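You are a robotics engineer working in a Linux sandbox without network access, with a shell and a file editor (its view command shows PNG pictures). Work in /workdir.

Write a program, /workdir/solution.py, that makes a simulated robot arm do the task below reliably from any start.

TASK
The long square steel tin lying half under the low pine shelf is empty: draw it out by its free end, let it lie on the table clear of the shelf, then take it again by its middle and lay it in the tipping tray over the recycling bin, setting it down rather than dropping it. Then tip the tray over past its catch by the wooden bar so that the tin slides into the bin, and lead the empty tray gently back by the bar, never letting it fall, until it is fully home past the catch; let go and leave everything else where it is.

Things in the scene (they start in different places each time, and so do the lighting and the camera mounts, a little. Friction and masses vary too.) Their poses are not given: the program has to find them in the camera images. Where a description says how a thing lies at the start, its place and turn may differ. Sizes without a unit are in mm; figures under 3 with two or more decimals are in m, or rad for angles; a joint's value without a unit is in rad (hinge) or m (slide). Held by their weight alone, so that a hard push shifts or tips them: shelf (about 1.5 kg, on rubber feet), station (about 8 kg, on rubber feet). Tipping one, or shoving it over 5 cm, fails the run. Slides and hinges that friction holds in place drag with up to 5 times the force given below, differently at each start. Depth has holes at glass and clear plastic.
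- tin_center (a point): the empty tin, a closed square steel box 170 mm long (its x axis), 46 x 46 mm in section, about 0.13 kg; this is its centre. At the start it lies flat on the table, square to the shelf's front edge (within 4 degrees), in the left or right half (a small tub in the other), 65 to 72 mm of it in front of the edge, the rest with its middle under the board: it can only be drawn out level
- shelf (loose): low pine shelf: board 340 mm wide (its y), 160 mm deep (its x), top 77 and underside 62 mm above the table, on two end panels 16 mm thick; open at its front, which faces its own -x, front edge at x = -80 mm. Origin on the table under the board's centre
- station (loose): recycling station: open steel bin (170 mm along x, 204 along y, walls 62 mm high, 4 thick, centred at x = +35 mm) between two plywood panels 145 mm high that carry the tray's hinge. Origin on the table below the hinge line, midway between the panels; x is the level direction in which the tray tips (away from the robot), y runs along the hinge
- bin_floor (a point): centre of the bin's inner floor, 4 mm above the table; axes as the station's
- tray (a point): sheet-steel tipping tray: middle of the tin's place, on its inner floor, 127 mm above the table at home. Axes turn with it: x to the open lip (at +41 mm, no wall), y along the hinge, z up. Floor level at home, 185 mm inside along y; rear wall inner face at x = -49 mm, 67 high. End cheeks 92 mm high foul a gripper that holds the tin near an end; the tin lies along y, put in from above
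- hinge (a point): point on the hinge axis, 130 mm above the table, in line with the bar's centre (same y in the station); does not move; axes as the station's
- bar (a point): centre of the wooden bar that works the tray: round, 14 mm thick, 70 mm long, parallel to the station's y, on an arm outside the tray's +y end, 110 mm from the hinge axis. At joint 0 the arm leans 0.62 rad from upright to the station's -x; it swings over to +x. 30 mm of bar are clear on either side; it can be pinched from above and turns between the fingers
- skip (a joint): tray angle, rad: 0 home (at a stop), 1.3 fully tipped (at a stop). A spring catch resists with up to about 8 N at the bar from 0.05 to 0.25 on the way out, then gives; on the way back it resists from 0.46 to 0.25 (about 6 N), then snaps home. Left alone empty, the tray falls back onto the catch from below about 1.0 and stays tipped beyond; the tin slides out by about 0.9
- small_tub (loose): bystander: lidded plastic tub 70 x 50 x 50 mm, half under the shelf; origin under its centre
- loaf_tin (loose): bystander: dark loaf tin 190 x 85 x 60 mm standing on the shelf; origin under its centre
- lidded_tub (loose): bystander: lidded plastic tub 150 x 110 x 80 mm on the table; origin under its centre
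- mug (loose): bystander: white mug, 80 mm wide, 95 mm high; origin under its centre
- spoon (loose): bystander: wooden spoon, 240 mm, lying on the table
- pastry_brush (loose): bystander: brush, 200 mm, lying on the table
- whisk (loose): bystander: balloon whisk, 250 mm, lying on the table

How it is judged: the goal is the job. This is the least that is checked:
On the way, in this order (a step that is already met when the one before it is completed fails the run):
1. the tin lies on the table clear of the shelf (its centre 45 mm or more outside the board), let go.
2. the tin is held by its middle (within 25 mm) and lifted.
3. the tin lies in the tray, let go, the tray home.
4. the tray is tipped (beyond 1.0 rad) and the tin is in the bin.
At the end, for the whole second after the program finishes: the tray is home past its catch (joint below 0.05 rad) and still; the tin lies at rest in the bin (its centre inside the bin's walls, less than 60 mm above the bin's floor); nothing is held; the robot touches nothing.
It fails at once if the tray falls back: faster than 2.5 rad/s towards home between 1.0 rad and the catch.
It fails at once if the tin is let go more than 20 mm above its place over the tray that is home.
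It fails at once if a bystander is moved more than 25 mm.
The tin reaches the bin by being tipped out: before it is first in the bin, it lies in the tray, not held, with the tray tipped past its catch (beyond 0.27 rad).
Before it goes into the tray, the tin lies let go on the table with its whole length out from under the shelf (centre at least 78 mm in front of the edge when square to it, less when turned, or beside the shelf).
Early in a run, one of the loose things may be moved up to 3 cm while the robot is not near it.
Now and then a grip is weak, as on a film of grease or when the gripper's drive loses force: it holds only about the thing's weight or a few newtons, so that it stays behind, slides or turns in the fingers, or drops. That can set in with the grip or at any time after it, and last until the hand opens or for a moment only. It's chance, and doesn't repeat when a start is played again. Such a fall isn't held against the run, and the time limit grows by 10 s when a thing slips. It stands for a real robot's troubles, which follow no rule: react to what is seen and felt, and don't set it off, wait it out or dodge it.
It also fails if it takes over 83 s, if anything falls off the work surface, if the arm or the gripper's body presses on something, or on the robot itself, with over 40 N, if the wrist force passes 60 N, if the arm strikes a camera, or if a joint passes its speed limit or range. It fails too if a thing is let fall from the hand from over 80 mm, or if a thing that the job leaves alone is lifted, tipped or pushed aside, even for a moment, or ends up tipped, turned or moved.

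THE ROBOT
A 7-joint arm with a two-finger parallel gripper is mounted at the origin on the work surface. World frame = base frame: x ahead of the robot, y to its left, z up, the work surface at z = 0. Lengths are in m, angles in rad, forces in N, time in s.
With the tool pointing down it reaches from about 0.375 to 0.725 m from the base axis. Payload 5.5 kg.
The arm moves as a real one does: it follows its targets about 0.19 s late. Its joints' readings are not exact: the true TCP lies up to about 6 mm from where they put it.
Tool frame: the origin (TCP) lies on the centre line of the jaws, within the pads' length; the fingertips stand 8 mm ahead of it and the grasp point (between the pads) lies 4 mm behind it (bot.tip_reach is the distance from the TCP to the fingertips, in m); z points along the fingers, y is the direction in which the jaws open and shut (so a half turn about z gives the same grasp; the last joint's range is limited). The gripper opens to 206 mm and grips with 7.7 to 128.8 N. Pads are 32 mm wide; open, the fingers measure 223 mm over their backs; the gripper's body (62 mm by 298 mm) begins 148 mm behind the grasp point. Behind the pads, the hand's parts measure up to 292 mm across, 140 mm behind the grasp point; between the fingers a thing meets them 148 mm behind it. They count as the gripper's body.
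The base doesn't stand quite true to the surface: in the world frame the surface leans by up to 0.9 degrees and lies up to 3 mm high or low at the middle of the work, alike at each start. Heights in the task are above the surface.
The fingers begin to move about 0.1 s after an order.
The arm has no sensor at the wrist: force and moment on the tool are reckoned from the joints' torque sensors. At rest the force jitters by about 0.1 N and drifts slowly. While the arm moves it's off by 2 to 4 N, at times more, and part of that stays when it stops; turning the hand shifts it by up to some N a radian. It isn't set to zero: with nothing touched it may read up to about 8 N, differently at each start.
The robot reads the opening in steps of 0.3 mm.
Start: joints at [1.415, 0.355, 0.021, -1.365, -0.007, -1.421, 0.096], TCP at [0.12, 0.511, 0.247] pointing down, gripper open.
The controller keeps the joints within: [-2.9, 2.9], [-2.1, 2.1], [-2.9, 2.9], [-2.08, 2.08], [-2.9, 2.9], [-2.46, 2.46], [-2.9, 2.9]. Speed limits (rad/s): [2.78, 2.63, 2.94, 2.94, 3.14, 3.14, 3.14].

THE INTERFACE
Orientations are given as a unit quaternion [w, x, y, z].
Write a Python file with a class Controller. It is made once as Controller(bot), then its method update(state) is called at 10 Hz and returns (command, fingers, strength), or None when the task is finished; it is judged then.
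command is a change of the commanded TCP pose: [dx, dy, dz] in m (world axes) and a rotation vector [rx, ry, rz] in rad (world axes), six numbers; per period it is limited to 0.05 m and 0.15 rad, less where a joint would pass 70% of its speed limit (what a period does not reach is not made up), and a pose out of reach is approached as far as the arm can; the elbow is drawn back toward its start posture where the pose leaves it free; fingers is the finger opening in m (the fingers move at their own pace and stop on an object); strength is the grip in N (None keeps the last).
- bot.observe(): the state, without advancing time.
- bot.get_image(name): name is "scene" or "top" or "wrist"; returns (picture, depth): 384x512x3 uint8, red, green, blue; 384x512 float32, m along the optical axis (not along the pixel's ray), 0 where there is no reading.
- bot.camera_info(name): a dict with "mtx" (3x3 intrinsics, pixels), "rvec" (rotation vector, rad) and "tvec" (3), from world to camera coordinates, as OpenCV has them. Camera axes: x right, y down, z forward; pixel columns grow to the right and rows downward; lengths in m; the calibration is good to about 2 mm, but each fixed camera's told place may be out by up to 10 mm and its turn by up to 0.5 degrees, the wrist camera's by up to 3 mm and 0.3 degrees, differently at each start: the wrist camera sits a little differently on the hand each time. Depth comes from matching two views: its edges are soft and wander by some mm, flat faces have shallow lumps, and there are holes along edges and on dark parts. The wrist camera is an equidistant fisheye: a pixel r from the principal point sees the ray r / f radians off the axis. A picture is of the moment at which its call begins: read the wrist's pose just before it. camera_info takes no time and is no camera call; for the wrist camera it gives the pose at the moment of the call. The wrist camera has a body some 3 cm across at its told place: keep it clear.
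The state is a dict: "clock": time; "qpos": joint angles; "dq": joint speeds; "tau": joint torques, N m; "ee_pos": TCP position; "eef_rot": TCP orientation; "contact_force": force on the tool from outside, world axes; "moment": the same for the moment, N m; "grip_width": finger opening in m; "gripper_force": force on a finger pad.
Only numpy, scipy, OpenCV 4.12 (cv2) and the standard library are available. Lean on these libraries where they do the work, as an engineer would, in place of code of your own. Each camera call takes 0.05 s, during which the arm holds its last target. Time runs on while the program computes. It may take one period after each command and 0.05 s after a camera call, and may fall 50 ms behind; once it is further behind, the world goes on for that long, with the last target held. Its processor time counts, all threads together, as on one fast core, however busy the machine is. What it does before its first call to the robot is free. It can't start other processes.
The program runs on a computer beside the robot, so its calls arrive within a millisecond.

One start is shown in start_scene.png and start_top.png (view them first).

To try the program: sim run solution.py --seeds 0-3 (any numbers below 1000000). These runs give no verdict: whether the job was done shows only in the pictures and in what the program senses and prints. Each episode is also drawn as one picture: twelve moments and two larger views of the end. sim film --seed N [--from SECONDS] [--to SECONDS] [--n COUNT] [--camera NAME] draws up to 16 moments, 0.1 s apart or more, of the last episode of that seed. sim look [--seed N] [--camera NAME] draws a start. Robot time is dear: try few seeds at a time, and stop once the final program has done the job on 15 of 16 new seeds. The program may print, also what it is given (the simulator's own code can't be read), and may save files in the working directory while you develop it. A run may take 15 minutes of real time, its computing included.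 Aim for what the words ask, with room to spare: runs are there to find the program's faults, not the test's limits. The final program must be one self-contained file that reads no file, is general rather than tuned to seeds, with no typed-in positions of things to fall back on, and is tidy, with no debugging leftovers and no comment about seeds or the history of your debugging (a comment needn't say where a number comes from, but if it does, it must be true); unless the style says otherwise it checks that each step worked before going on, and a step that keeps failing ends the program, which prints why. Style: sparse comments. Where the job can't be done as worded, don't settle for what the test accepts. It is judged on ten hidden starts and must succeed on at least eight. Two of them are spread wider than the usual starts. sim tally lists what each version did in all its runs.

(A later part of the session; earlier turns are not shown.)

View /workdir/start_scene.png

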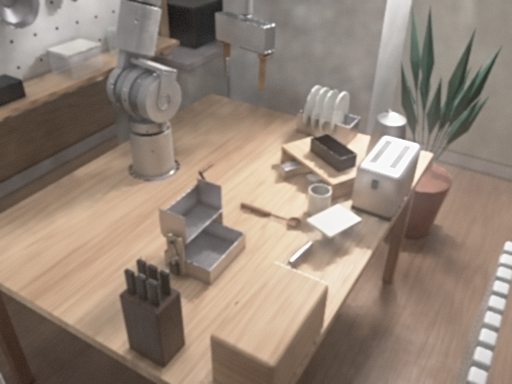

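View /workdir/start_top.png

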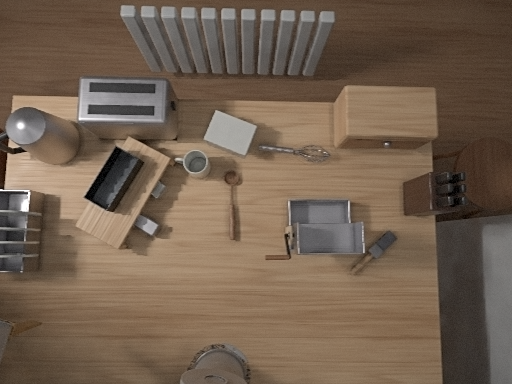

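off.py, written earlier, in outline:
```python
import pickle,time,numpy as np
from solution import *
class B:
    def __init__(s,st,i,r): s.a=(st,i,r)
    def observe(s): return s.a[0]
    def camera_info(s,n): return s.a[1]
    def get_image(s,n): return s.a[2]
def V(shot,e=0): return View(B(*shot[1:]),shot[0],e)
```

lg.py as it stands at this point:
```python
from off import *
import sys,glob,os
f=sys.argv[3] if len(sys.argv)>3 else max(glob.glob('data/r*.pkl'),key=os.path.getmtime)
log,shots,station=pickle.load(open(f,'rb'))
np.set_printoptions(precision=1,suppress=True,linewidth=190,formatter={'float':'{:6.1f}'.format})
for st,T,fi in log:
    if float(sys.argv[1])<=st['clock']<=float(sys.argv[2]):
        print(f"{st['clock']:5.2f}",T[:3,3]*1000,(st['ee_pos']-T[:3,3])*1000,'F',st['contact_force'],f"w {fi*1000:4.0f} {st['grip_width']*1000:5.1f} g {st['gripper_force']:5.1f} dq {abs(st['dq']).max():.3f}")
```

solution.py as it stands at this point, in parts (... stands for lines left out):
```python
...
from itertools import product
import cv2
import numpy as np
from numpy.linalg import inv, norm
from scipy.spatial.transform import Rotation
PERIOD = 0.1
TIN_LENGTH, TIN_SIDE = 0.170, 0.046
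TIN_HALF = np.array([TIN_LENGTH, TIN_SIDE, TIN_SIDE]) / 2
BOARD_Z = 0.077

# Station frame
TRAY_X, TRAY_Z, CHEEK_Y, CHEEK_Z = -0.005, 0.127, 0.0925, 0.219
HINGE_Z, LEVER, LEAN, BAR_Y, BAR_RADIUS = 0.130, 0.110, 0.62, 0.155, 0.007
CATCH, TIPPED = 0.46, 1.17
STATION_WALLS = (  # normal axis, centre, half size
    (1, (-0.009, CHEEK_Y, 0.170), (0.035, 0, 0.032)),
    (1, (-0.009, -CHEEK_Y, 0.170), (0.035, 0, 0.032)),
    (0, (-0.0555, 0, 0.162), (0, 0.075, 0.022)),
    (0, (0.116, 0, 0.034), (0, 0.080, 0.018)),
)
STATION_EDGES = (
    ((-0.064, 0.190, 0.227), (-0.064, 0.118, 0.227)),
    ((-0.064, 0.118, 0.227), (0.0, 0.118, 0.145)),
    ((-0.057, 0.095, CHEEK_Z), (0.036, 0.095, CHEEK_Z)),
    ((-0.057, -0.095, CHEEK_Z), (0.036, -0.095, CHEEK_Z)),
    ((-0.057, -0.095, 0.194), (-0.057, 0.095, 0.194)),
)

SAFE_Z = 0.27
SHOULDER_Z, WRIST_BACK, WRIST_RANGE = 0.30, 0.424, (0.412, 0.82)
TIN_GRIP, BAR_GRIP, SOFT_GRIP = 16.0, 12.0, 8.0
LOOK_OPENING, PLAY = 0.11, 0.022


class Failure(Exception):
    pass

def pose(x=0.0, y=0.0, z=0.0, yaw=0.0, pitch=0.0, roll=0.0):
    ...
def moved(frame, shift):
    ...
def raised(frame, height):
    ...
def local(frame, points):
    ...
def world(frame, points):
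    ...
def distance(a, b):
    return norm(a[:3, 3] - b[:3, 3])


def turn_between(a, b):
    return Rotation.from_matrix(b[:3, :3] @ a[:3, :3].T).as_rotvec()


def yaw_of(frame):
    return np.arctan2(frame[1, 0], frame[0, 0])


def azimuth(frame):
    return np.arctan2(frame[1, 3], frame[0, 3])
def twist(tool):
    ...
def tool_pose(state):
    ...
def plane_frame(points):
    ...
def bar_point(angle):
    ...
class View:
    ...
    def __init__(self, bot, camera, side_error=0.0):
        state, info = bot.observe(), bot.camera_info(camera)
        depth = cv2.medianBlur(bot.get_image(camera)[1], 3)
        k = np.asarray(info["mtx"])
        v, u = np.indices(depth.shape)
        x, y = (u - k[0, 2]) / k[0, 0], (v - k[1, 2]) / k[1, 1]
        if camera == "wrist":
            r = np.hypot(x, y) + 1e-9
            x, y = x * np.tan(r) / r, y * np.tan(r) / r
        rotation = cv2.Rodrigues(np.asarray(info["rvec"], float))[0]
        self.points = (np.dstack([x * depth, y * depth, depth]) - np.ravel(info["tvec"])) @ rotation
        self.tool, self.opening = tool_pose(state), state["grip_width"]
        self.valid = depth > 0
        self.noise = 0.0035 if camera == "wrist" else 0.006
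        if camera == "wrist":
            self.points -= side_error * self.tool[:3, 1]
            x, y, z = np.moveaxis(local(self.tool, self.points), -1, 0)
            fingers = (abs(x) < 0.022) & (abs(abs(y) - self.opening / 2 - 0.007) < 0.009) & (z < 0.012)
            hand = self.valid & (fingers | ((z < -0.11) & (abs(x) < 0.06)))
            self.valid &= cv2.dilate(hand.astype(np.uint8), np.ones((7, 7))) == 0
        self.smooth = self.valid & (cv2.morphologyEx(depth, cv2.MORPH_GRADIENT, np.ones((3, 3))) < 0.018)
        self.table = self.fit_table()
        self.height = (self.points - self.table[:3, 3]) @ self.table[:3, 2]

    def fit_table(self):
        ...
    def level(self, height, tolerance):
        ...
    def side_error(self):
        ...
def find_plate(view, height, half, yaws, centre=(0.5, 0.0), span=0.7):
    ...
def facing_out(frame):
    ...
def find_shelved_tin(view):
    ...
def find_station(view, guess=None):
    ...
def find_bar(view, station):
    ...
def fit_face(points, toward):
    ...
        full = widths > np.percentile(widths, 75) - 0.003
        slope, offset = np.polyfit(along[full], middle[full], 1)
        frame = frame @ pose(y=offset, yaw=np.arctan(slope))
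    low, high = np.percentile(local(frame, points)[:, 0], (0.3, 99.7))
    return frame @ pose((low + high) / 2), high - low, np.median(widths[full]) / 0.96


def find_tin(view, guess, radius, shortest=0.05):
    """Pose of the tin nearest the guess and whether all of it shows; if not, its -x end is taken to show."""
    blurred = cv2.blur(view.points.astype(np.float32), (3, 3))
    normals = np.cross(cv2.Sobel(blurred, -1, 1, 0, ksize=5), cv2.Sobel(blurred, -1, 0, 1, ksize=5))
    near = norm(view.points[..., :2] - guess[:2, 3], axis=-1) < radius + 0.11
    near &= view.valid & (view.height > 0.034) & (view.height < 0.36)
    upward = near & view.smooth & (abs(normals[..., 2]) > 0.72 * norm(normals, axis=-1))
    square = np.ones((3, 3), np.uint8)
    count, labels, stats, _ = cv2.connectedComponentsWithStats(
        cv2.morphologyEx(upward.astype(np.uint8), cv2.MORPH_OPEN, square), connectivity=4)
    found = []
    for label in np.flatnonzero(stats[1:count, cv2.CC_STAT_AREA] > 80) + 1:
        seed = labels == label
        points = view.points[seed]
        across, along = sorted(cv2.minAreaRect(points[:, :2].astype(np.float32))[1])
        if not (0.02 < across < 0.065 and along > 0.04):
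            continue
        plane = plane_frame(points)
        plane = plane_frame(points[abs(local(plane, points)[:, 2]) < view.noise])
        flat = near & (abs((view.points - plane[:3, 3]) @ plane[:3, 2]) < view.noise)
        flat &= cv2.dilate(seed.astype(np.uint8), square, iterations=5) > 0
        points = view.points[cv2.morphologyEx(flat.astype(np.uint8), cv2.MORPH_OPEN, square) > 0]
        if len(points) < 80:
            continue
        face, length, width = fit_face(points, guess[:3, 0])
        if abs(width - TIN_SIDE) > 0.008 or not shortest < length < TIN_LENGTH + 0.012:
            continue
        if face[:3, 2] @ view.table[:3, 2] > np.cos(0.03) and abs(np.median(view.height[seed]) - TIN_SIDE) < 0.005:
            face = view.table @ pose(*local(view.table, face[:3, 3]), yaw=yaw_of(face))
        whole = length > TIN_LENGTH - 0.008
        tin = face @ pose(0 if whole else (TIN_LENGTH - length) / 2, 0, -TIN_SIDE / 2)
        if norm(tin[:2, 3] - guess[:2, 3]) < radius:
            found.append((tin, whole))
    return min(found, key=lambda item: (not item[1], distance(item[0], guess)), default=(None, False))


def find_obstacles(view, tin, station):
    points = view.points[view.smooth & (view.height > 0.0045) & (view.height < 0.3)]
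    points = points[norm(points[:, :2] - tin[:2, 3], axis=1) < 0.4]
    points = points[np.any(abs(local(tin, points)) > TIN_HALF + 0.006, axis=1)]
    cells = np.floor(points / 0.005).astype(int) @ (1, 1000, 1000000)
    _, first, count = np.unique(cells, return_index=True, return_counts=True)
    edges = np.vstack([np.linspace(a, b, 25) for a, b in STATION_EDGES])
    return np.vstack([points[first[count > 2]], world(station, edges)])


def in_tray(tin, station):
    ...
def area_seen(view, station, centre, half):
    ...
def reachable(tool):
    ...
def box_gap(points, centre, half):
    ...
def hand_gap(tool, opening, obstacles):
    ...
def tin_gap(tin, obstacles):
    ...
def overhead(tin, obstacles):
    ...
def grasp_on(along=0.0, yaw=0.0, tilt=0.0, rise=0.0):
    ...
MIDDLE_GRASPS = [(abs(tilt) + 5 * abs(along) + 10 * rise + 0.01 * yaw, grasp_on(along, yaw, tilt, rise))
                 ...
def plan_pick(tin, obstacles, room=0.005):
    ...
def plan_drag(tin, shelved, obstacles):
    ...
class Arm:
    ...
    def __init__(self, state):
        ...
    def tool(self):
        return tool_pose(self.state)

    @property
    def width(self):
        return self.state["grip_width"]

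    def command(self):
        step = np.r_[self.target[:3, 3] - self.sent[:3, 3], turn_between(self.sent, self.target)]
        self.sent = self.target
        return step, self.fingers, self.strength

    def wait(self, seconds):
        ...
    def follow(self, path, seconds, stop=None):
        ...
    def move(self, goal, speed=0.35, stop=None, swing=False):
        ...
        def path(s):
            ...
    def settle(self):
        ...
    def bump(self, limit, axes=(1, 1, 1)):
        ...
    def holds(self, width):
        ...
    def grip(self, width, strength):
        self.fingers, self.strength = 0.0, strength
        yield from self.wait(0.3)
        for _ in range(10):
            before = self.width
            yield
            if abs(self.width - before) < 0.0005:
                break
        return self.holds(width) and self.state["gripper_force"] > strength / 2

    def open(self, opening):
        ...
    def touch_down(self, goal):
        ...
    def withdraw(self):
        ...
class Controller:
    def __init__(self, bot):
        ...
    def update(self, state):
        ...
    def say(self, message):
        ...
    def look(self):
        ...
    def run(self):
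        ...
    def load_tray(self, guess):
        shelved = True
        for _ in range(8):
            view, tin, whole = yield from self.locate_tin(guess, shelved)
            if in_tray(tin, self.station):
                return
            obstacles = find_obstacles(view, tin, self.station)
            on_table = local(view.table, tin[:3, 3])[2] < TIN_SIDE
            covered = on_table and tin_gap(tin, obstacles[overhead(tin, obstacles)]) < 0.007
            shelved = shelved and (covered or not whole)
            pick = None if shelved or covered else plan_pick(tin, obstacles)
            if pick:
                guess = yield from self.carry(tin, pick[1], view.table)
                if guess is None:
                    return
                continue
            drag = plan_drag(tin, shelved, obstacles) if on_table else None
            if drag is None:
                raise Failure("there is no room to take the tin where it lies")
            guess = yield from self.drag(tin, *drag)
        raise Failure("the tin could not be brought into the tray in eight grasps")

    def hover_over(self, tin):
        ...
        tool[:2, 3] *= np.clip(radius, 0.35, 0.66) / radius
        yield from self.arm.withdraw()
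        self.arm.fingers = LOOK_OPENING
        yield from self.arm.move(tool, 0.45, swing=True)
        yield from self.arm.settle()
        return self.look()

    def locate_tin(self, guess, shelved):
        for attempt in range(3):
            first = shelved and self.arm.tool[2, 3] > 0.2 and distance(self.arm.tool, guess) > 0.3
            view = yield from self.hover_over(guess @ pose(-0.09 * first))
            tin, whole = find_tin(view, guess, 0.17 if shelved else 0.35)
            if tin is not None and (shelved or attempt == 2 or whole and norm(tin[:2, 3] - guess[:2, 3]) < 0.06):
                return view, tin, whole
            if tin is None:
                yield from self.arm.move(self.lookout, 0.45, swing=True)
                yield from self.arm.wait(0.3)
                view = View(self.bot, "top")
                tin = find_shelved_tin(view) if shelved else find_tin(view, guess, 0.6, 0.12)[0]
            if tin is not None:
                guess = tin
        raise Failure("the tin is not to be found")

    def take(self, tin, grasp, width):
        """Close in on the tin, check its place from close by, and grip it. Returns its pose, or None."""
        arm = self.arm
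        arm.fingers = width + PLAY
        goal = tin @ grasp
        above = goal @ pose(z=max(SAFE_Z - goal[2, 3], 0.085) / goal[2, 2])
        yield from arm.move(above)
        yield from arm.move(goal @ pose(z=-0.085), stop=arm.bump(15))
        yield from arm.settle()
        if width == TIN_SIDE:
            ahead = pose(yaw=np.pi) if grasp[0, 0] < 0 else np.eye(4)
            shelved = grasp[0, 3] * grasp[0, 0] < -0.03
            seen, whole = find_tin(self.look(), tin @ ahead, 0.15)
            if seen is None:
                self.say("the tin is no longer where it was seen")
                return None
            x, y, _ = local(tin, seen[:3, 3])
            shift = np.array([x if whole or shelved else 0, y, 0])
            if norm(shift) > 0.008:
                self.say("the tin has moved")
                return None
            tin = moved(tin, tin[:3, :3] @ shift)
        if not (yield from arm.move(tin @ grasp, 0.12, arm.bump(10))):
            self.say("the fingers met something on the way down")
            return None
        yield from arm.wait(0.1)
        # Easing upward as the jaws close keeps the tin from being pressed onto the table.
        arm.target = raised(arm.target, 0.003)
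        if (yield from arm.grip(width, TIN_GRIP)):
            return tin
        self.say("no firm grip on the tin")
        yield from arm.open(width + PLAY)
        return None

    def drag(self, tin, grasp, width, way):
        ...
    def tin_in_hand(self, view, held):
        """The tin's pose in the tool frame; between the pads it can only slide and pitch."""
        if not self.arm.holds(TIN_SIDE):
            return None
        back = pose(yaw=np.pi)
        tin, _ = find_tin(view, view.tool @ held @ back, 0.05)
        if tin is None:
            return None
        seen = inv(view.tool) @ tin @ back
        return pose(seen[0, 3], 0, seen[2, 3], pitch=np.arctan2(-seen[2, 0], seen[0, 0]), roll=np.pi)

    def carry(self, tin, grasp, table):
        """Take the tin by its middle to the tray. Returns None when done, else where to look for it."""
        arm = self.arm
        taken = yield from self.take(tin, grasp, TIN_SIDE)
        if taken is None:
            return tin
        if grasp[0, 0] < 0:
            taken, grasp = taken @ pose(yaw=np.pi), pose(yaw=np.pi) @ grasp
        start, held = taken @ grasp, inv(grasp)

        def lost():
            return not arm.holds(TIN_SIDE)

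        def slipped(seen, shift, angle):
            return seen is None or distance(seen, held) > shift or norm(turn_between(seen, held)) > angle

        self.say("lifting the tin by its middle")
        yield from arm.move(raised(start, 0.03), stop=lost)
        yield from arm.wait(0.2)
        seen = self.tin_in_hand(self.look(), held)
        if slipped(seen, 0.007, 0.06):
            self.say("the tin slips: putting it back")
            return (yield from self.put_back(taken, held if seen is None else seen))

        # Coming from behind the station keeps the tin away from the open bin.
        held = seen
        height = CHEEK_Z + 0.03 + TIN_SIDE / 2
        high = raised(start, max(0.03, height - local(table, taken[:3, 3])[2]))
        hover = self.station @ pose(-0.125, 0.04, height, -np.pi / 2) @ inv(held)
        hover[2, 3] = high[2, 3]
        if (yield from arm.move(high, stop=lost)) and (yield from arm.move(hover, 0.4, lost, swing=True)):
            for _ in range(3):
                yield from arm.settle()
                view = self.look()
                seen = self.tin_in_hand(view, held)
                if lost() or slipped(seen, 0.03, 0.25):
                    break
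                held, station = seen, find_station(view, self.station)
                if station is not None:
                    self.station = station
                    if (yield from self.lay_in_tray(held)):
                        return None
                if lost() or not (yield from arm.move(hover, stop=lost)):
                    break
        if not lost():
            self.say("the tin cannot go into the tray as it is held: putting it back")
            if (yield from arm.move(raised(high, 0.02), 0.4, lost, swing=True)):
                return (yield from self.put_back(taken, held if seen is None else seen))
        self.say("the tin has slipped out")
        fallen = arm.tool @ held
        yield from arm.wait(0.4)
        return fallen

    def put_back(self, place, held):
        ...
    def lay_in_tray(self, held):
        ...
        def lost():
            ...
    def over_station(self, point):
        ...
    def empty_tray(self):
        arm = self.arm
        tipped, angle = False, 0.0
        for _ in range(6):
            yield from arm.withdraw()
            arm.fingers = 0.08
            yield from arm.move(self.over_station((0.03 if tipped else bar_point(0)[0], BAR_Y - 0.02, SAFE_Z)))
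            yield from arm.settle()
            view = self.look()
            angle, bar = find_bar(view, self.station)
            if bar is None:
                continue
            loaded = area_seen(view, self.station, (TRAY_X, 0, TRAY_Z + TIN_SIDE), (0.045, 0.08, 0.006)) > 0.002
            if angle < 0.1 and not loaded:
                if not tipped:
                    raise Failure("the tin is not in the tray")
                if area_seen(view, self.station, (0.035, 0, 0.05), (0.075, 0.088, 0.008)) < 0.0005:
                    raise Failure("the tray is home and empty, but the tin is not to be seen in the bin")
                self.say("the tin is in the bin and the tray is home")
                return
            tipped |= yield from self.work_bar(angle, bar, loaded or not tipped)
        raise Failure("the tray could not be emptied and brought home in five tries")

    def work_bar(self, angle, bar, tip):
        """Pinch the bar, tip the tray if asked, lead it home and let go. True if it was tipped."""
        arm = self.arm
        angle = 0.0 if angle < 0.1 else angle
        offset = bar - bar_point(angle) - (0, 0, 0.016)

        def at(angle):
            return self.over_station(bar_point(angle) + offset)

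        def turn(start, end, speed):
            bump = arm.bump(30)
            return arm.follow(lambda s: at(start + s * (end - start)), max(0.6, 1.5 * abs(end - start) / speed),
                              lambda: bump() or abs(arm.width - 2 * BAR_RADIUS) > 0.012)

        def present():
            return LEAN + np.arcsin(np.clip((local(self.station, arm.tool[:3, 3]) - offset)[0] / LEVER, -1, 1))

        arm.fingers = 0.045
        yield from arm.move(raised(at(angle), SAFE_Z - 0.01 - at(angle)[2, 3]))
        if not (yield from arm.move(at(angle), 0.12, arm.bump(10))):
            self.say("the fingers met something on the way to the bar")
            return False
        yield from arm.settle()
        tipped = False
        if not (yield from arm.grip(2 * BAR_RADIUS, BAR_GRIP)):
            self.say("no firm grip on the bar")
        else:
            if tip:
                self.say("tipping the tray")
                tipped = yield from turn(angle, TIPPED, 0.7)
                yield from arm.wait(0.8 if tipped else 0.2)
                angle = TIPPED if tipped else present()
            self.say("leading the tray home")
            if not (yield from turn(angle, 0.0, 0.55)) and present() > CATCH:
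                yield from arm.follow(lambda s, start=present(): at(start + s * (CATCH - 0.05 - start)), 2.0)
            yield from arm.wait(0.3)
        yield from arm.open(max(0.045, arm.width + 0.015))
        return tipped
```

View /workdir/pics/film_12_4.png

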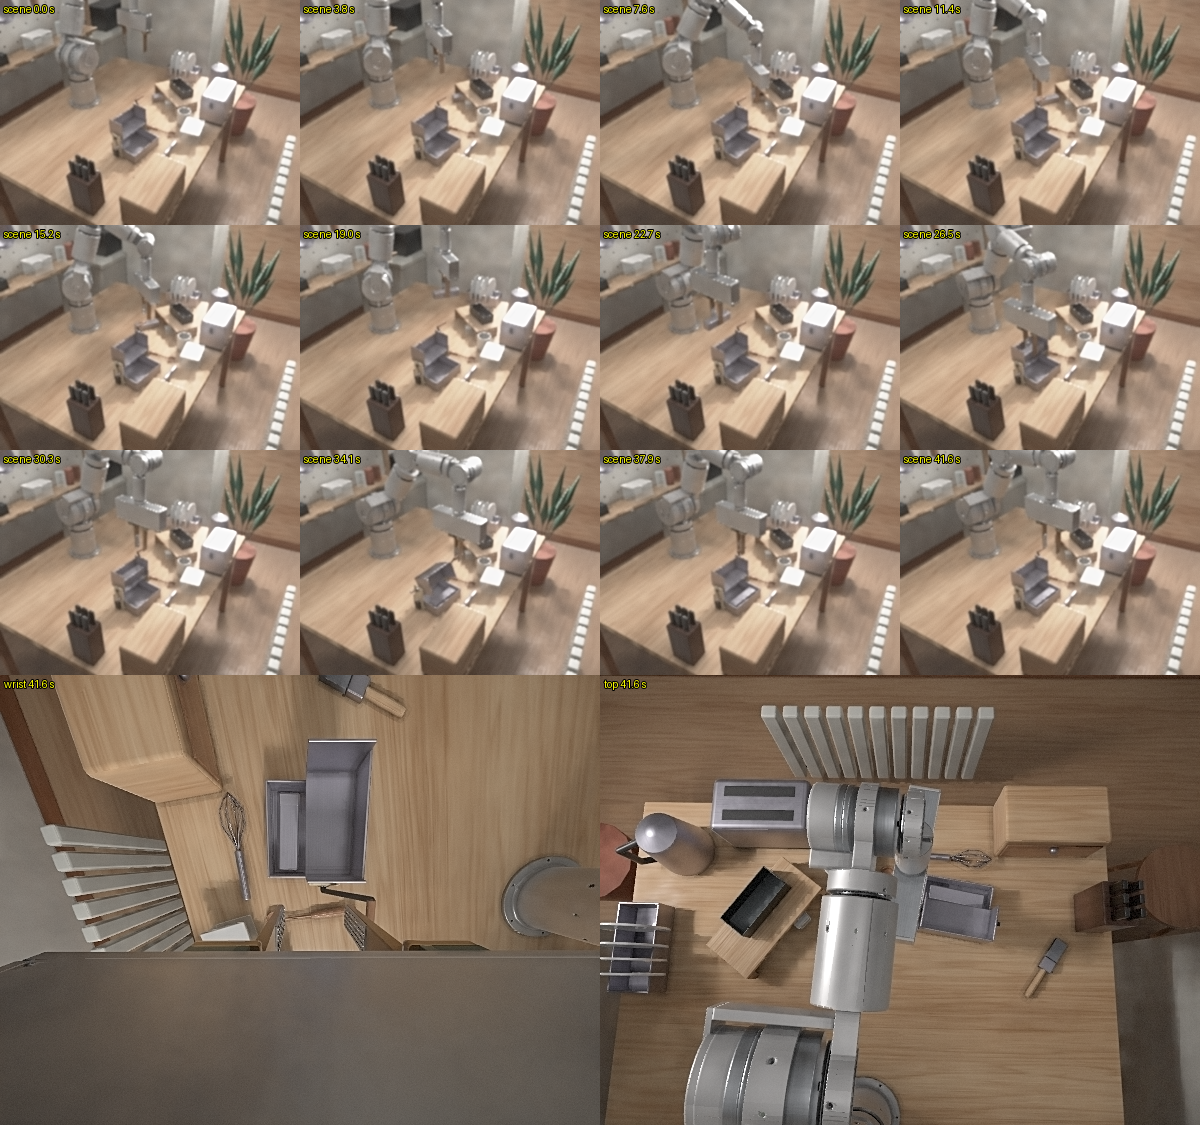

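```bash
cd /workdir; python3 - <<'E'
s=open('solution.py').read()
def rep(a,b,n=1):
    global s
    assert s.count(a)==n,(a,s.count(a)); s=s.replace(a,b)
rep("16.0, 12.0, 8.0","16.0, 9.0, 8.0")
rep("bump = arm.bump(30)","bump = arm.bump(40)")
rep("BAR_Y - 0.02, SAFE_Z","BAR_Y + 0.035, SAFE_Z")
rep("CATCH, TIPPED = 0.46, 1.17","HOME, CATCH, TIPPED = 0.05, 0.46, 1.17")
rep("if angle < 0.1 and not loaded","if angle < HOME and not loaded")
rep("0.0 if angle < 0.1 else angle","0.0 if angle < HOME else angle")
rep('''        shelved = True
        for _ in range(8):
            view, tin, whole = yield from self.locate_tin(guess, shelved)
''','''        shelved = True
        for attempt in range(8):
            # The first look also has to cover the table that the tin will be drawn across.
            view, tin, whole = yield from self.locate_tin(guess, shelved, 0.09 if attempt == 0 else 0.0)
''')
rep('''    def locate_tin(self, guess, shelved):
        for attempt in range(3):
            first = shelved and self.arm.tool[2, 3] > 0.2 and distance(self.arm.tool, guess) > 0.3
            view = yield from self.hover_over(guess @ pose(-0.09 * first))
''','''    def locate_tin(self, guess, shelved, back):
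        for attempt in range(3):
            view = yield from self.hover_over(guess @ pose(-back))
''')
rep('''        if (yield from arm.move(high, stop=lost)) and (yield from arm.move(hover, 0.4, lost, swing=True)):
''','''        if (yield from arm.move(high, stop=weak)) and (yield from arm.move(hover, 0.4, weak, swing=True)):
''')
rep('''                if lost() or slipped(seen, 0.03, 0.25):''','''                if weak() or slipped(seen, 0.03, 0.25):''')
rep('''        def slipped(seen, shift, angle):''','''        def weak():
            return lost() or not arm.firm

        def slipped(seen, shift, angle):''')
rep('''        if slipped(seen, 0.007, 0.06):''','''        if weak() or slipped(seen, 0.007, 0.06):''')
rep('''            if (yield from arm.move(raised(high, 0.02), 0.4, lost, swing=True)):
''','''            back = raised(start, arm.target[2, 3] - start[2, 3])
            if (yield from arm.move(back, 0.4, lost, swing=True)):
''')
rep('''        return self.holds(width) and self.state["gripper_force"] > strength / 2''','''        return self.holds(width) and self.firm''')
rep('''    def command(self):''','''    @property
    def firm(self):
        return self.state["gripper_force"] > self.strength / 2

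    def command(self):''')
open('solution.py','w').write(s)
E
cat solution.py dev.py > test.py; sim run test.py --seeds 0-3
```

```text
seed 0: ran (4.75 s, 0.6 s of it while the program computed)
  peaks (forces smoothed over 0.04 s; joint_speed as a share of its limit): {'wrist_N': 3.21, 'joint_speed': 0.24}
  printed:
    Stopped: there is no room to take the tin where it lies.
    /workdir/data/r1563546_7013.pkl
seed 1: ran (42.34 s, 0.39 s of it while the program computed)
  peaks (forces smoothed over 0.04 s; joint_speed as a share of its limit): {'wrist_N': 24.31, 'joint_speed': 0.28}
  printed:
      7.0 s  drawing the tin clear
     17.0 s  lifting the tin by its middle
     27.9 s  the tin is laid in the tray
     32.1 s  tipping the tray
     35.5 s  leading the tray home
     41.0 s  the tin is in the bin and the tray is home
    /workdir/data/r1563555_7016.pkl
seed 2: ran (42.75 s, 0.5 s of it while the program computed)
  peaks (forces smoothed over 0.04 s; joint_speed as a share of its limit): {'wrist_N': 24.34, 'joint_speed': 0.28}
  printed:
      8.0 s  drawing the tin clear
     17.8 s  lifting the tin by its middle
     28.2 s  the tin is laid in the tray
     32.5 s  tipping the tray
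     35.9 s  leading the tray home
     41.4 s  the tin is in the bin and the tray is home
    /workdir/data/r1563555_7020.pkl
seed 3: ran (40.73 s, 0.47 s of it while the program computed)
  peaks (forces smoothed over 0.04 s; joint_speed as a share of its limit): {'wrist_N': 21.41, 'joint_speed': 0.27}
  printed:
      7.4 s  drawing the tin clear
     16.2 s  lifting the tin by its middle
     26.8 s  the tin is laid in the tray
     30.5 s  tipping the tray
     33.9 s  leading the tray home
     39.4 s  the tin is in the bin and the tray is home
    /workdir/data/r1563547_7018.pkl
seed 0 drawn, picture: /workdir/pics/film_16_0.png
seed 1 drawn, picture: /workdir/pics/film_16_1.png
seed 2 drawn, picture: /workdir/pics/film_16_2.png
seed 3 drawn, picture: /workdir/pics/film_16_3.png
4 run
```

```bash
cd /workdir; cat > v5.py <<'E'
from off import *
import sys,lib
log,shots,station=pickle.load(open(sys.argv[1],'rb'))
top=V(shots[1]);g=find_shelved_tin(top);st=find_station(top)
w=V(shots[2]);tin,wh=find_tin(w,g,.17);print(d(g),d(tin),wh,d(st))
ob=find_obstacles(w,tin,st);L=local(tin,ob)
a=lib.hm(L+[0,0,.023],np.ones(len(L),bool),-.4,.2,-.3,.3,.001,zmax=.23,rad=3)
px=lambda x,y:(int((.3-y)*1000),int((.2-x)*1000))
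cv2.rectangle(a,px(.085,.023),px(-.085,-.023),(255,255,255),1)
b=local(tin,np.zeros(3));cv2.circle(a,px(*b[:2]),375,(0,255,255),1)
cv2.imwrite('pics/f.png',np.hstack([a,cv2.resize(shots[2][3][0][...,::-1],(800,600))]))
for t in np.arange(0,.36,.05): T=tin@grasp_on(-.066,0,t);print(t,reachable(T),hand_gap(T,.068,ob))
print(plan_drag(tin,True,ob))
E
python3 v5.py data/r1563546_7013.pkl
```

View /workdir/pics/f.png

```text
[0.4303 0.2867 0.0236 1.12   0.0038 0.0023] [ 0.5429  0.3376  0.0599 -0.3831 -0.0066 -0.0084] True [ 0.587  -0.178   0.0012  0.      0.0037 -0.0025]
0.0 True 0.0
0.05 True 0.0
0.1 True 0.0
0.15000000000000002 True 0.0
0.2 True 0.0
0.25 True 0.0
0.30000000000000004 True 0.0
0.35000000000000003 True 0.0
None
```

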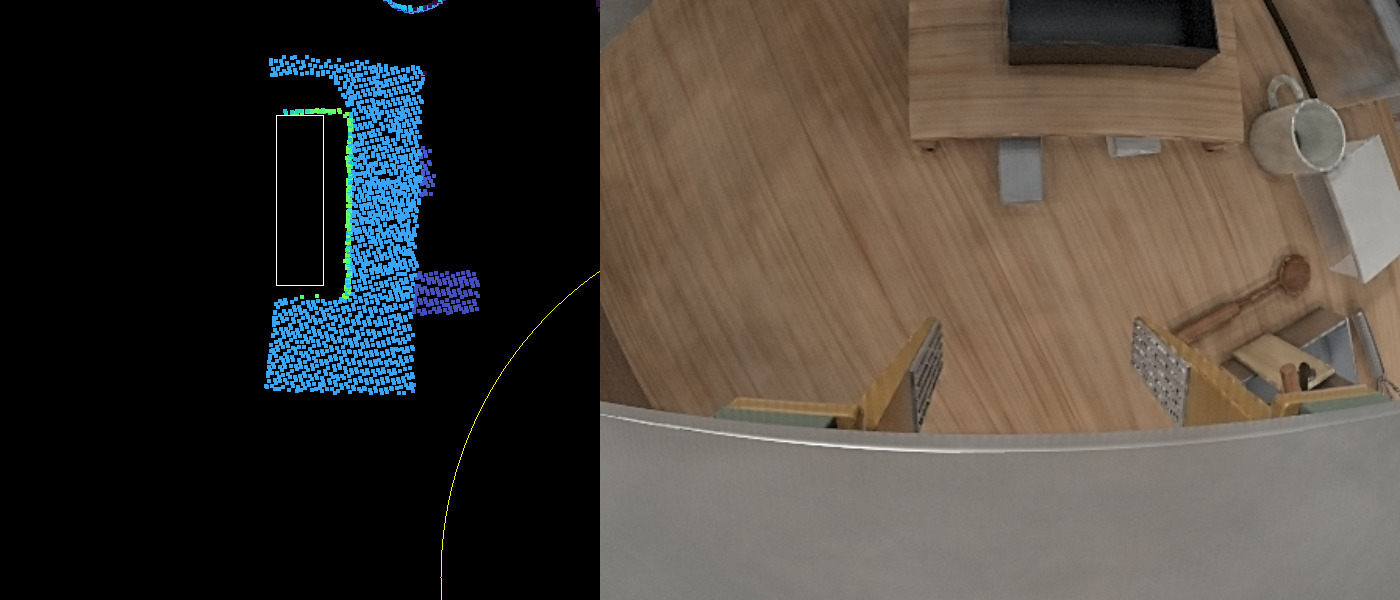

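```bash
cd /workdir; python3 - <<'E'
s=open('solution.py').read()
def rep(a,b,n=1):
    global s
    assert s.count(a)==n,(a,s.count(a)); s=s.replace(a,b)
i=s.index("def find_tin(");j=s.index("def find_obstacles")
s=s[:i]+'''def grown(mask, pixels):
    return cv2.dilate(mask.astype(np.uint8), np.ones((2 * pixels + 1,) * 2)) > 0


def opened(mask):
    return cv2.morphologyEx(mask.astype(np.uint8), cv2.MORPH_OPEN, np.ones((3, 3)))


def tin_under(view, seed, toward):
    """Pose of the tin whose top the seed pixels show, and whether all of it shows; else None."""
    points = view.points[seed]
    across, along = sorted(cv2.minAreaRect(points[:, :2].astype(np.float32))[1])
    if not (0.02 < across < 0.065 and along > 0.04):
        return None
    plane = plane_frame(points)
    off_plane = (view.points - plane[:3, 3]) @ plane[:3, 2]
    top = opened(view.valid & grown(seed, 5) & (abs(off_plane) < view.noise)) > 0
    if top.sum() < 80:
        return None
    face, length, width = fit_face(view.points[top], toward)
    if abs(width - TIN_SIDE) > 0.008 or not 0.035 < length < TIN_LENGTH + 0.012:
        return None

    # The surroundings fall away at the tin's real edges, but not where something hides it.
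    rim = grown(top, 6) & ~grown(top, 3)
    drops = (view.valid & (off_plane < -0.008))[rim]
    if drops.sum() < 0.55 * view.valid[rim].sum():
        return None
    whole = length > TIN_LENGTH - 0.008
    if not whole:
        rays = view.rays[rim] @ face[:3, :3]
        eye = local(face, view.eye)
        x = eye[0] - eye[2] * rays[:, 0] / rays[:, 2]
        ends = [np.mean(drops[end]) if end.any() else 0 for end in (x < -length / 2, x > length / 2)]
        if max(ends) < 0.6:
            return None
        face = face @ pose(yaw=np.pi * (ends[1] > ends[0])) @ pose((TIN_LENGTH - length) / 2)
    if face[:3, 2] @ view.table[:3, 2] > np.cos(0.03) and abs(np.median(view.height[top]) - TIN_SIDE) < 0.005:
        face = view.table @ pose(*local(view.table, face[:3, 3])[:2], np.median(view.height[top]), yaw_of(face))
    return face @ pose(z=-TIN_SIDE / 2), whole


def find_tin(view, guess, radius, heights=(0.034, 0.36)):
    """The tin near the guess and whether all of it shows; if not, its x axis points to the hidden end."""
    blurred = cv2.blur(view.points.astype(np.float32), (3, 3))
    normals = np.cross(cv2.Sobel(blurred, -1, 1, 0, ksize=5), cv2.Sobel(blurred, -1, 0, 1, ksize=5))
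    upward = view.smooth & (abs(normals[..., 2]) > 0.72 * norm(normals, axis=-1))
    upward &= (view.height > heights[0]) & (view.height < heights[1])
    upward &= norm(view.points[..., :2] - guess[:2, 3], axis=-1) < radius + 0.2
    _, labels, stats, _ = cv2.connectedComponentsWithStats(opened(upward), connectivity=4)
    found = [tin_under(view, labels == label, guess[:3, 0])
             for label in np.flatnonzero(stats[1:, cv2.CC_STAT_AREA] > 80) + 1]
    found = [item for item in found if item and norm(item[0][:2, 3] - guess[:2, 3]) < radius]
    return min(found, key=lambda item: (not item[1], distance(item[0], guess)), default=(None, False))


'''+s[j:]
rep('''        self.points = (np.dstack([x * depth, y * depth, depth]) - np.ravel(info["tvec"])) @ rotation
        self.tool, self.opening = tool_pose(state), state["grip_width"]
''','''        self.tool, self.opening = tool_pose(state), state["grip_width"]
        self.eye = -np.ravel(info["tvec"]) @ rotation - side_error * self.tool[:3, 1]
        self.rays = np.dstack([x, y, np.ones_like(x)]) @ rotation
        self.points = self.eye + self.rays * depth[..., None]
''')
rep('''            self.points -= side_error * self.tool[:3, 1]
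''','')
rep("self.valid &= cv2.dilate(hand.astype(np.uint8), np.ones((7, 7))) == 0","self.valid &= ~grown(hand, 3)")
rep('''            ahead = pose(yaw=np.pi) if grasp[0, 0] < 0 else np.eye(4)
            shelved = grasp[0, 3] * grasp[0, 0] < -0.03
            seen, whole = find_tin(self.look(), tin @ ahead, 0.15)
''','''            seen, _ = find_tin(self.look(), tin, 0.05)
''')
rep('''            x, y, _ = local(tin, seen[:3, 3])
            shift = np.array([x if whole or shelved else 0, y, 0])
''','''            grasped = world(tin, grasp[:3, 3])
            x, y, _ = grasp[:3, 3] - local(aligned(seen, tin), grasped)
            shift = np.array([x, y, 0])
''')
rep('''def yaw_of(''','''def aligned(frame, other):
    """The frame, turned end for end if its x axis opposes the other's."""
    return frame if frame[:3, 0] @ other[:3, 0] >= 0 else frame @ pose(yaw=np.pi)


def yaw_of(''')
rep('''        back = pose(yaw=np.pi)
        tin, _ = find_tin(view, view.tool @ held @ back, 0.05)
        if tin is None:
            return None
        seen = inv(view.tool) @ tin @ back
''','''        tin, _ = find_tin(view, view.tool @ held, 0.05)
        if tin is None:
            return None
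        seen = aligned(inv(view.tool) @ tin, held)
''')
i=s.index("    def locate_tin(");j=s.index("    def take(")
s=s[:i]+'''    def locate_tin(self, guess, shelved, back):
        """Look down on the tin; when it is not near the guess, ask the top camera with the arm aside."""
        radius, heights = (0.17, (0.034, 0.06)) if shelved else (0.35, (0.034, 0.3))
        for attempt in range(4):
            view = yield from self.hover_over(guess @ pose(-back))
            tin, whole = find_tin(view, guess, radius, heights)
            if tin is None:
                yield from self.arm.move(self.lookout, 0.45, swing=True)
                yield from self.arm.wait(0.3)
                view = View(self.bot, "top")
                tin = find_shelved_tin(view) if shelved else find_tin(view, guess, 0.7, heights)[0]
            elif shelved or norm(tin[:2, 3] - guess[:2, 3]) < 0.06 and (whole or attempt > 0):
                return view, tin, whole
            guess = guess if tin is None else tin
        raise Failure("the tin is not to be found")

'''+s[j:]
rep('''            shelved = shelved and (covered or not whole)
            pick = None if shelved or covered else plan_pick(tin, obstacles)
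''','''            shelved = (shelved and covered) or (on_table and not whole)
            pick = None if shelved or covered else plan_pick(tin, obstacles)
''')
open('solution.py','w').write(s)
E
cat > reg.py <<'E'
from off import *
import glob,sys
for f in sorted(glob.glob('data/r*.pkl'))[int(sys.argv[1]):]:
    log,shots,station=pickle.load(open(f,'rb'));print(f)
    e=V(shots[0]).side_error();g=find_shelved_tin(V(shots[1]))
    for sh in shots[2:12]:
        v=V(sh,e if sh[0]=='wrist' else 0);t=time.process_time()
        tin,wh=find_tin(v,v.tool,.4)
        print(f"  {sh[1]['clock']:5.1f}",d(tin),wh,None if tin is None else d(inv(v.tool)@tin)[:3]*1000,find_bar(v,station)[0],round(time.process_time()-t,2))
E
OMP_NUM_THREADS=1 OPENBLAS_NUM_THREADS=1 python3 reg.py 0
```

```text
data/r1544524_4661.pkl
    3.4 [ 0.4897  0.2905  0.0206  0.9281 -0.0001 -0.0097] False [178.3999  10.6159 250.0541] None 0.05
    5.6 [ 0.4886  0.291   0.0199  0.923  -0.0013 -0.0082] False [64.182  -1.9476 81.6429] None 0.04
   10.7 [ 0.4902  0.2911  0.0201  0.9441 -0.0008 -0.0093] False [ 79.4543   0.7473 250.3373] None 0.04
   12.4 [ 0.4897  0.2917  0.0199  0.9252 -0.0015 -0.0081] False [64.2352 -1.3488 81.2074] None 0.04
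   18.4 [ 0.4557  0.2406  0.0204  0.9351 -0.0003 -0.0097] False [ 79.6859   1.761  250.0135] None 0.06
   20.2 [ 0.4532  0.2415  0.02    0.9453 -0.0008 -0.0084] False [63.1884 -3.1284 81.3794] None 0.04
   25.1 [ 0.4559  0.2401  0.0204  0.9291 -0.0003 -0.0097] False [ 79.6582   1.7243 250.1146] None 0.05
   26.9 [ 0.4542  0.242   0.02    0.9365 -0.0008 -0.0084] False [64.4849 -3.1011 81.3227] None 0.04
   31.9 [ 0.4558  0.242   0.0204  0.9245 -0.0004 -0.0097] False [ 79.6707   0.4188 250.0591] None 0.05
   33.6 [ 0.4544  0.2437  0.02    0.9373 -0.0008 -0.0083] False [64.4476 -2.8282 81.388 ] None 0.04
data/r1554312_6004.pkl
    3.5 [ 0.4895  0.2887  0.0205  0.9097 -0.0002 -0.0097] False [176.8125  11.589  250.0885] None 0.06
    5.8 [ 0.4887  0.2908  0.0199  0.9204 -0.0013 -0.0082] False [65.6573 -2.6998 81.6001] None 0.04
   13.1 [ 0.4094  0.1841  0.0207  0.9062  0.0001 -0.01  ] True [ 78.2409   3.5062 249.7979] None 0.04
   15.2 [ 0.4073  0.1842  0.02   -2.2324  0.0011  0.0083] False [-3.1472 -2.365  81.5874] None 0.04
   17.5 [ 0.4084  0.1867  0.0486 -2.2374  0.0078  0.0109] False [-1.0954 -0.628  -3.9074] None 0.04
   22.4 [ 0.4332 -0.1859  0.2682  1.372   0.0054  0.0046] False [-0.9814 -0.1466 -3.8683] None 0.05
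   26.7 [ 0.5649 -0.2591  0.1488  1.4189  0.0128 -0.0073] False [-1.3917 -0.1137 -4.3575] None 0.05
   29.3 [ 0.5667 -0.2601  0.1504 -1.7381 -0.0125  0.0131] True [133.4599 -59.97   121.5208] 0.026119443806713494 0.04
   40.3 [ 0.6448 -0.2719  0.0273 -1.752  -0.0102  0.0091] True [133.1316 -46.7381 245.1668] 0.021866832621712073 0.04
data/r1563546_7013.pkl
    3.4 [ 0.4205  0.2846  0.025   1.22    0.0022 -0.0062] False [163.182   -7.5422 245.6167] None 0.04
data/r1563547_7018.pkl
    3.5 [ 0.5547  0.2481  0.0237  0.9115  0.0014 -0.0088] False [175.0086   2.5177 246.9871] None 0.04
    5.7 [ 0.5542  0.2501  0.0235  0.9169 -0.0006 -0.0075] False [65.4452 -1.3586 81.1909] None 0.04
   12.4 [ 0.4787  0.1474  0.0241  0.9046  0.0014 -0.0091] True [ 78.8977   1.714  246.3122] None 0.03
   14.5 [ 0.4767  0.1473  0.0236 -2.2331  0.0002  0.0076] False [-3.1247 -2.2478 81.5004] None 0.04
   16.8 [ 0.4788  0.1493  0.0523 -2.2206  0.0066  0.0096] False [-0.9597  0.4203 -3.9863] None 0.04
   21.4 [ 0.4335 -0.3071  0.2718  1.6272  0.0092  0.0066] False [-0.4732 -1.3307 -3.9779] None 0.03
   25.7 [ 0.57   -0.3371  0.1527  1.6229  0.0145 -0.0041] False [-1.7038  0.4424 -4.965 ] None 0.03
   28.5 [ 0.5715 -0.3059  0.1545  1.6078  0.0133 -0.0142] False [155.1536 -60.8773 120.5226] 0.040438397790862 0.04
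   39.4 [ 0.6632 -0.3343  0.0321 -1.4836 -0.0125  0.0073] True [185.6502 -59.5092 243.2484] 0.03812107183765934 0.05
data/r1563555_7016.pkl
    3.1 [ 0.3741  0.2765  0.0228  1.1027  0.0009 -0.0091] False [140.6744   4.3543 247.7708] None 0.05
    5.3 [ 0.372   0.2777  0.0226  1.1221 -0.0013 -0.006 ] False [62.6457 -2.6859 71.5099] None 0.03
   13.3 [ 0.3717  0.1327  0.0231  1.1067  0.0033 -0.0098] True [ 69.1577  -2.9766 247.3471] None 0.03
   15.3 [ 0.3717  0.1368  0.0228  1.0988  0.0012 -0.0083] True [ 0.6744 -2.4462 81.1198] None 0.03
   17.6 [ 0.372   0.1359  0.0514 -2.0313  0.0058  0.0122] False [-3.1228 -0.1028 -4.2459] None 0.03
   22.4 [ 0.3888 -0.1982  0.271   1.6301 -0.0049  0.0072] False [-2.9465 -0.9748 -4.2176] None 0.05
   26.8 [ 0.541  -0.2512  0.1514  1.6822  0.0136 -0.002 ] False [-2.5361  0.0621 -4.6485] None 0.03
   30.1 [ 0.5407 -0.2164  0.153   1.6676  0.0143 -0.0123] False [155.4153 -62.2389 120.6276] 0.0277035937695852 0.03
   41.0 [ 0.6116 -0.2473  0.0302 -1.4325 -0.0121  0.0065] True [190.2056 -37.3612 243.4285] 0.02300331679862455 0.03
data/r1563555_7020.pkl
    4.0 [ 0.4584  0.2134  0.0216  0.9652  0.0003 -0.0133] False [163.8649   1.5933 248.5244] None 0.04
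    6.3 [ 0.4566  0.2147  0.0216  0.9529 -0.0025 -0.0111] False [62.7995 -1.9225 73.3822] None 0.04
   14.0 [ 0.3879  0.1081  0.0218  0.9567  0.0009 -0.0136] True [ 74.082   -1.462  248.1393] None 0.04
   16.1 [ 0.387   0.111   0.0216  0.9571 -0.001  -0.0119] True [-0.6    -3.0345 80.5993] None 0.03
   18.4 [ 0.3867  0.1115  0.0503 -2.2024  0.0076  0.0152] False [-1.8535 -1.2148 -4.9072] None 0.04
   22.9 [ 0.3804 -0.2852  0.2698  1.7621  0.0016  0.0005] False [-2.0748 -1.2765 -4.8442] None 0.03
   27.1 [ 0.5097 -0.2895  0.1504  1.7655  0.0155  0.0036] False [-2.9195 -0.0496 -5.8361] None 0.04
   30.4 [ 0.5045 -0.255   0.1519  1.7603  0.0159 -0.0084] False [154.1772 -60.9527 118.6339] 0.039518229657561355 0.03
   41.4 [ 0.5938 -0.2751  0.0292 -1.3747 -0.0142  0.0017] True [189.0945 -52.7739 240.5038] 0.037640675084679276 0.03
```

```bash
cd /workdir; cat > fk.py <<'E'
from off import *
import glob
L=[l[0] for f in glob.glob('data/r*.pkl') for l in pickle.load(open(f,'rb'))[0][::3]]
Q=np.array([s['qpos'] for s in L]);X=np.array([s['ee_pos'] for s in L])
def cols(Q):
    R=Rotation.identity(len(Q));Rs=[]
    for i,ax in enumerate('zyzyzyz'):
        R=R*Rotation.from_euler(ax,(1,1,1,-1,1,-1,1)[i]*Q[:,i]);Rs.append(R.as_matrix())
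    return np.stack([np.tile([0,0,1.],(len(Q),1)),Rs[0][:,:,0],Rs[0][:,:,1],Rs[1][:,:,2],Rs[1][:,:,0],Rs[2][:,:,0],Rs[2][:,:,1],Rs[3][:,:,2],Rs[3][:,:,0],Rs[4][:,:,0],Rs[4][:,:,1],Rs[5][:,:,2],Rs[5][:,:,0]],-1)
A=cols(Q).reshape(-1,13);c=np.linalg.lstsq(A,X.ravel(),rcond=None)[0];print(c,np.abs(A@c-X.ravel()).max())
print(Q.min(0),Q.max(0))
T=np.array([tool_pose(s) for s in L])
for H,Lw in ((.3,.424),(c[0],c[11])):
  dd=norm(T[:,:3,3]-Lw*T[:,:3,2]-[0,0,H],axis=1);o=np.argsort(Q[:,3])
  print(H,Lw)
  for i in list(o[:60:6])+list(o[::100])+list(o[-30::6]):print(round(Q[i,3],3),round(dd[i],4),round(np.arccos(-T[i,2,2]),2),round(twist(T[i]),2),round(Q[i,6],2))
E
python3 fk.py
```

```text
[ 0.333   0.      0.0998  0.4583 -0.     -0.     -0.0827  0.3655 -0.     -0.     -0.0638  0.4612 -0.    ] 1.2212453270876722e-15
[-0.524   0.0216 -0.4816 -2.0502 -0.1112 -1.6708 -0.7699] [ 1.4155  0.6942  0.1649 -0.7835  0.1608 -0.6757  1.6903]
0.3 0.424
-2.05 0.4125 0.01 0.56 -0.56
-2.046 0.4169 0.15 0.8 -0.59
-2.041 0.42 0.15 0.8 -0.58
-2.036 0.4233 0.01 0.68 -0.64
-2.023 0.4211 0.01 0.55 -0.54
-2.015 0.4288 0.2 0.87 -0.59
-2.005 0.4354 0.01 0.52 -0.49
-1.971 0.4489 0.01 0.68 -0.6
-1.943 0.4589 0.02 0.68 -0.59
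-1.92 0.4675 0.01 0.69 -0.64
-2.05 0.4125 0.01 0.56 -0.56
-1.904 0.4749 0.01 0.48 -0.42
-1.75 0.5252 0.01 0.42 -0.37
-1.629 0.5598 0.01 0.43 -0.37
-1.516 0.5943 0.0 0.52 -0.43
-1.386 0.6282 0.01 0.44 -0.37
-1.285 0.6543 0.01 0.58 -0.51
-0.999 0.7337 0.02 -1.25 1.39
-1.004 0.7327 0.01 -1.25 1.39
-0.999 0.7279 0.02 -1.0 1.09
-0.973 0.7255 0.01 -1.3 1.36
-0.97 0.7396 0.01 -1.56 1.69
-0.837 0.7619 0.02 -1.0 1.12
0.3329799999999999 0.4612400000000004
-2.05 0.4137 0.01 0.56 -0.56
-2.046 0.4219 0.15 0.8 -0.59
-2.041 0.4251 0.15 0.8 -0.58
-2.036 0.4245 0.01 0.68 -0.64
-2.023 0.4228 0.01 0.55 -0.54
-2.015 0.4352 0.2 0.87 -0.59
-2.005 0.4367 0.01 0.52 -0.49
-1.971 0.4506 0.01 0.68 -0.6
-1.943 0.4607 0.02 0.68 -0.59
-1.92 0.4686 0.01 0.69 -0.64
-2.05 0.4137 0.01 0.56 -0.56
-1.904 0.476 0.01 0.48 -0.42
-1.75 0.5262 0.01 0.42 -0.37
-1.629 0.5616 0.01 0.43 -0.37
-1.516 0.5971 0.0 0.52 -0.43
-1.386 0.6304 0.01 0.44 -0.37
-1.285 0.6565 0.01 0.58 -0.51
-0.999 0.7355 0.02 -1.25 1.39
-1.004 0.7344 0.01 -1.25 1.39
-0.999 0.7292 0.02 -1.0 1.09
-0.973 0.7275 0.01 -1.3 1.36
-0.97 0.7414 0.01 -1.56 1.69
-0.837 0.7636 0.02 -1.0 1.12
```

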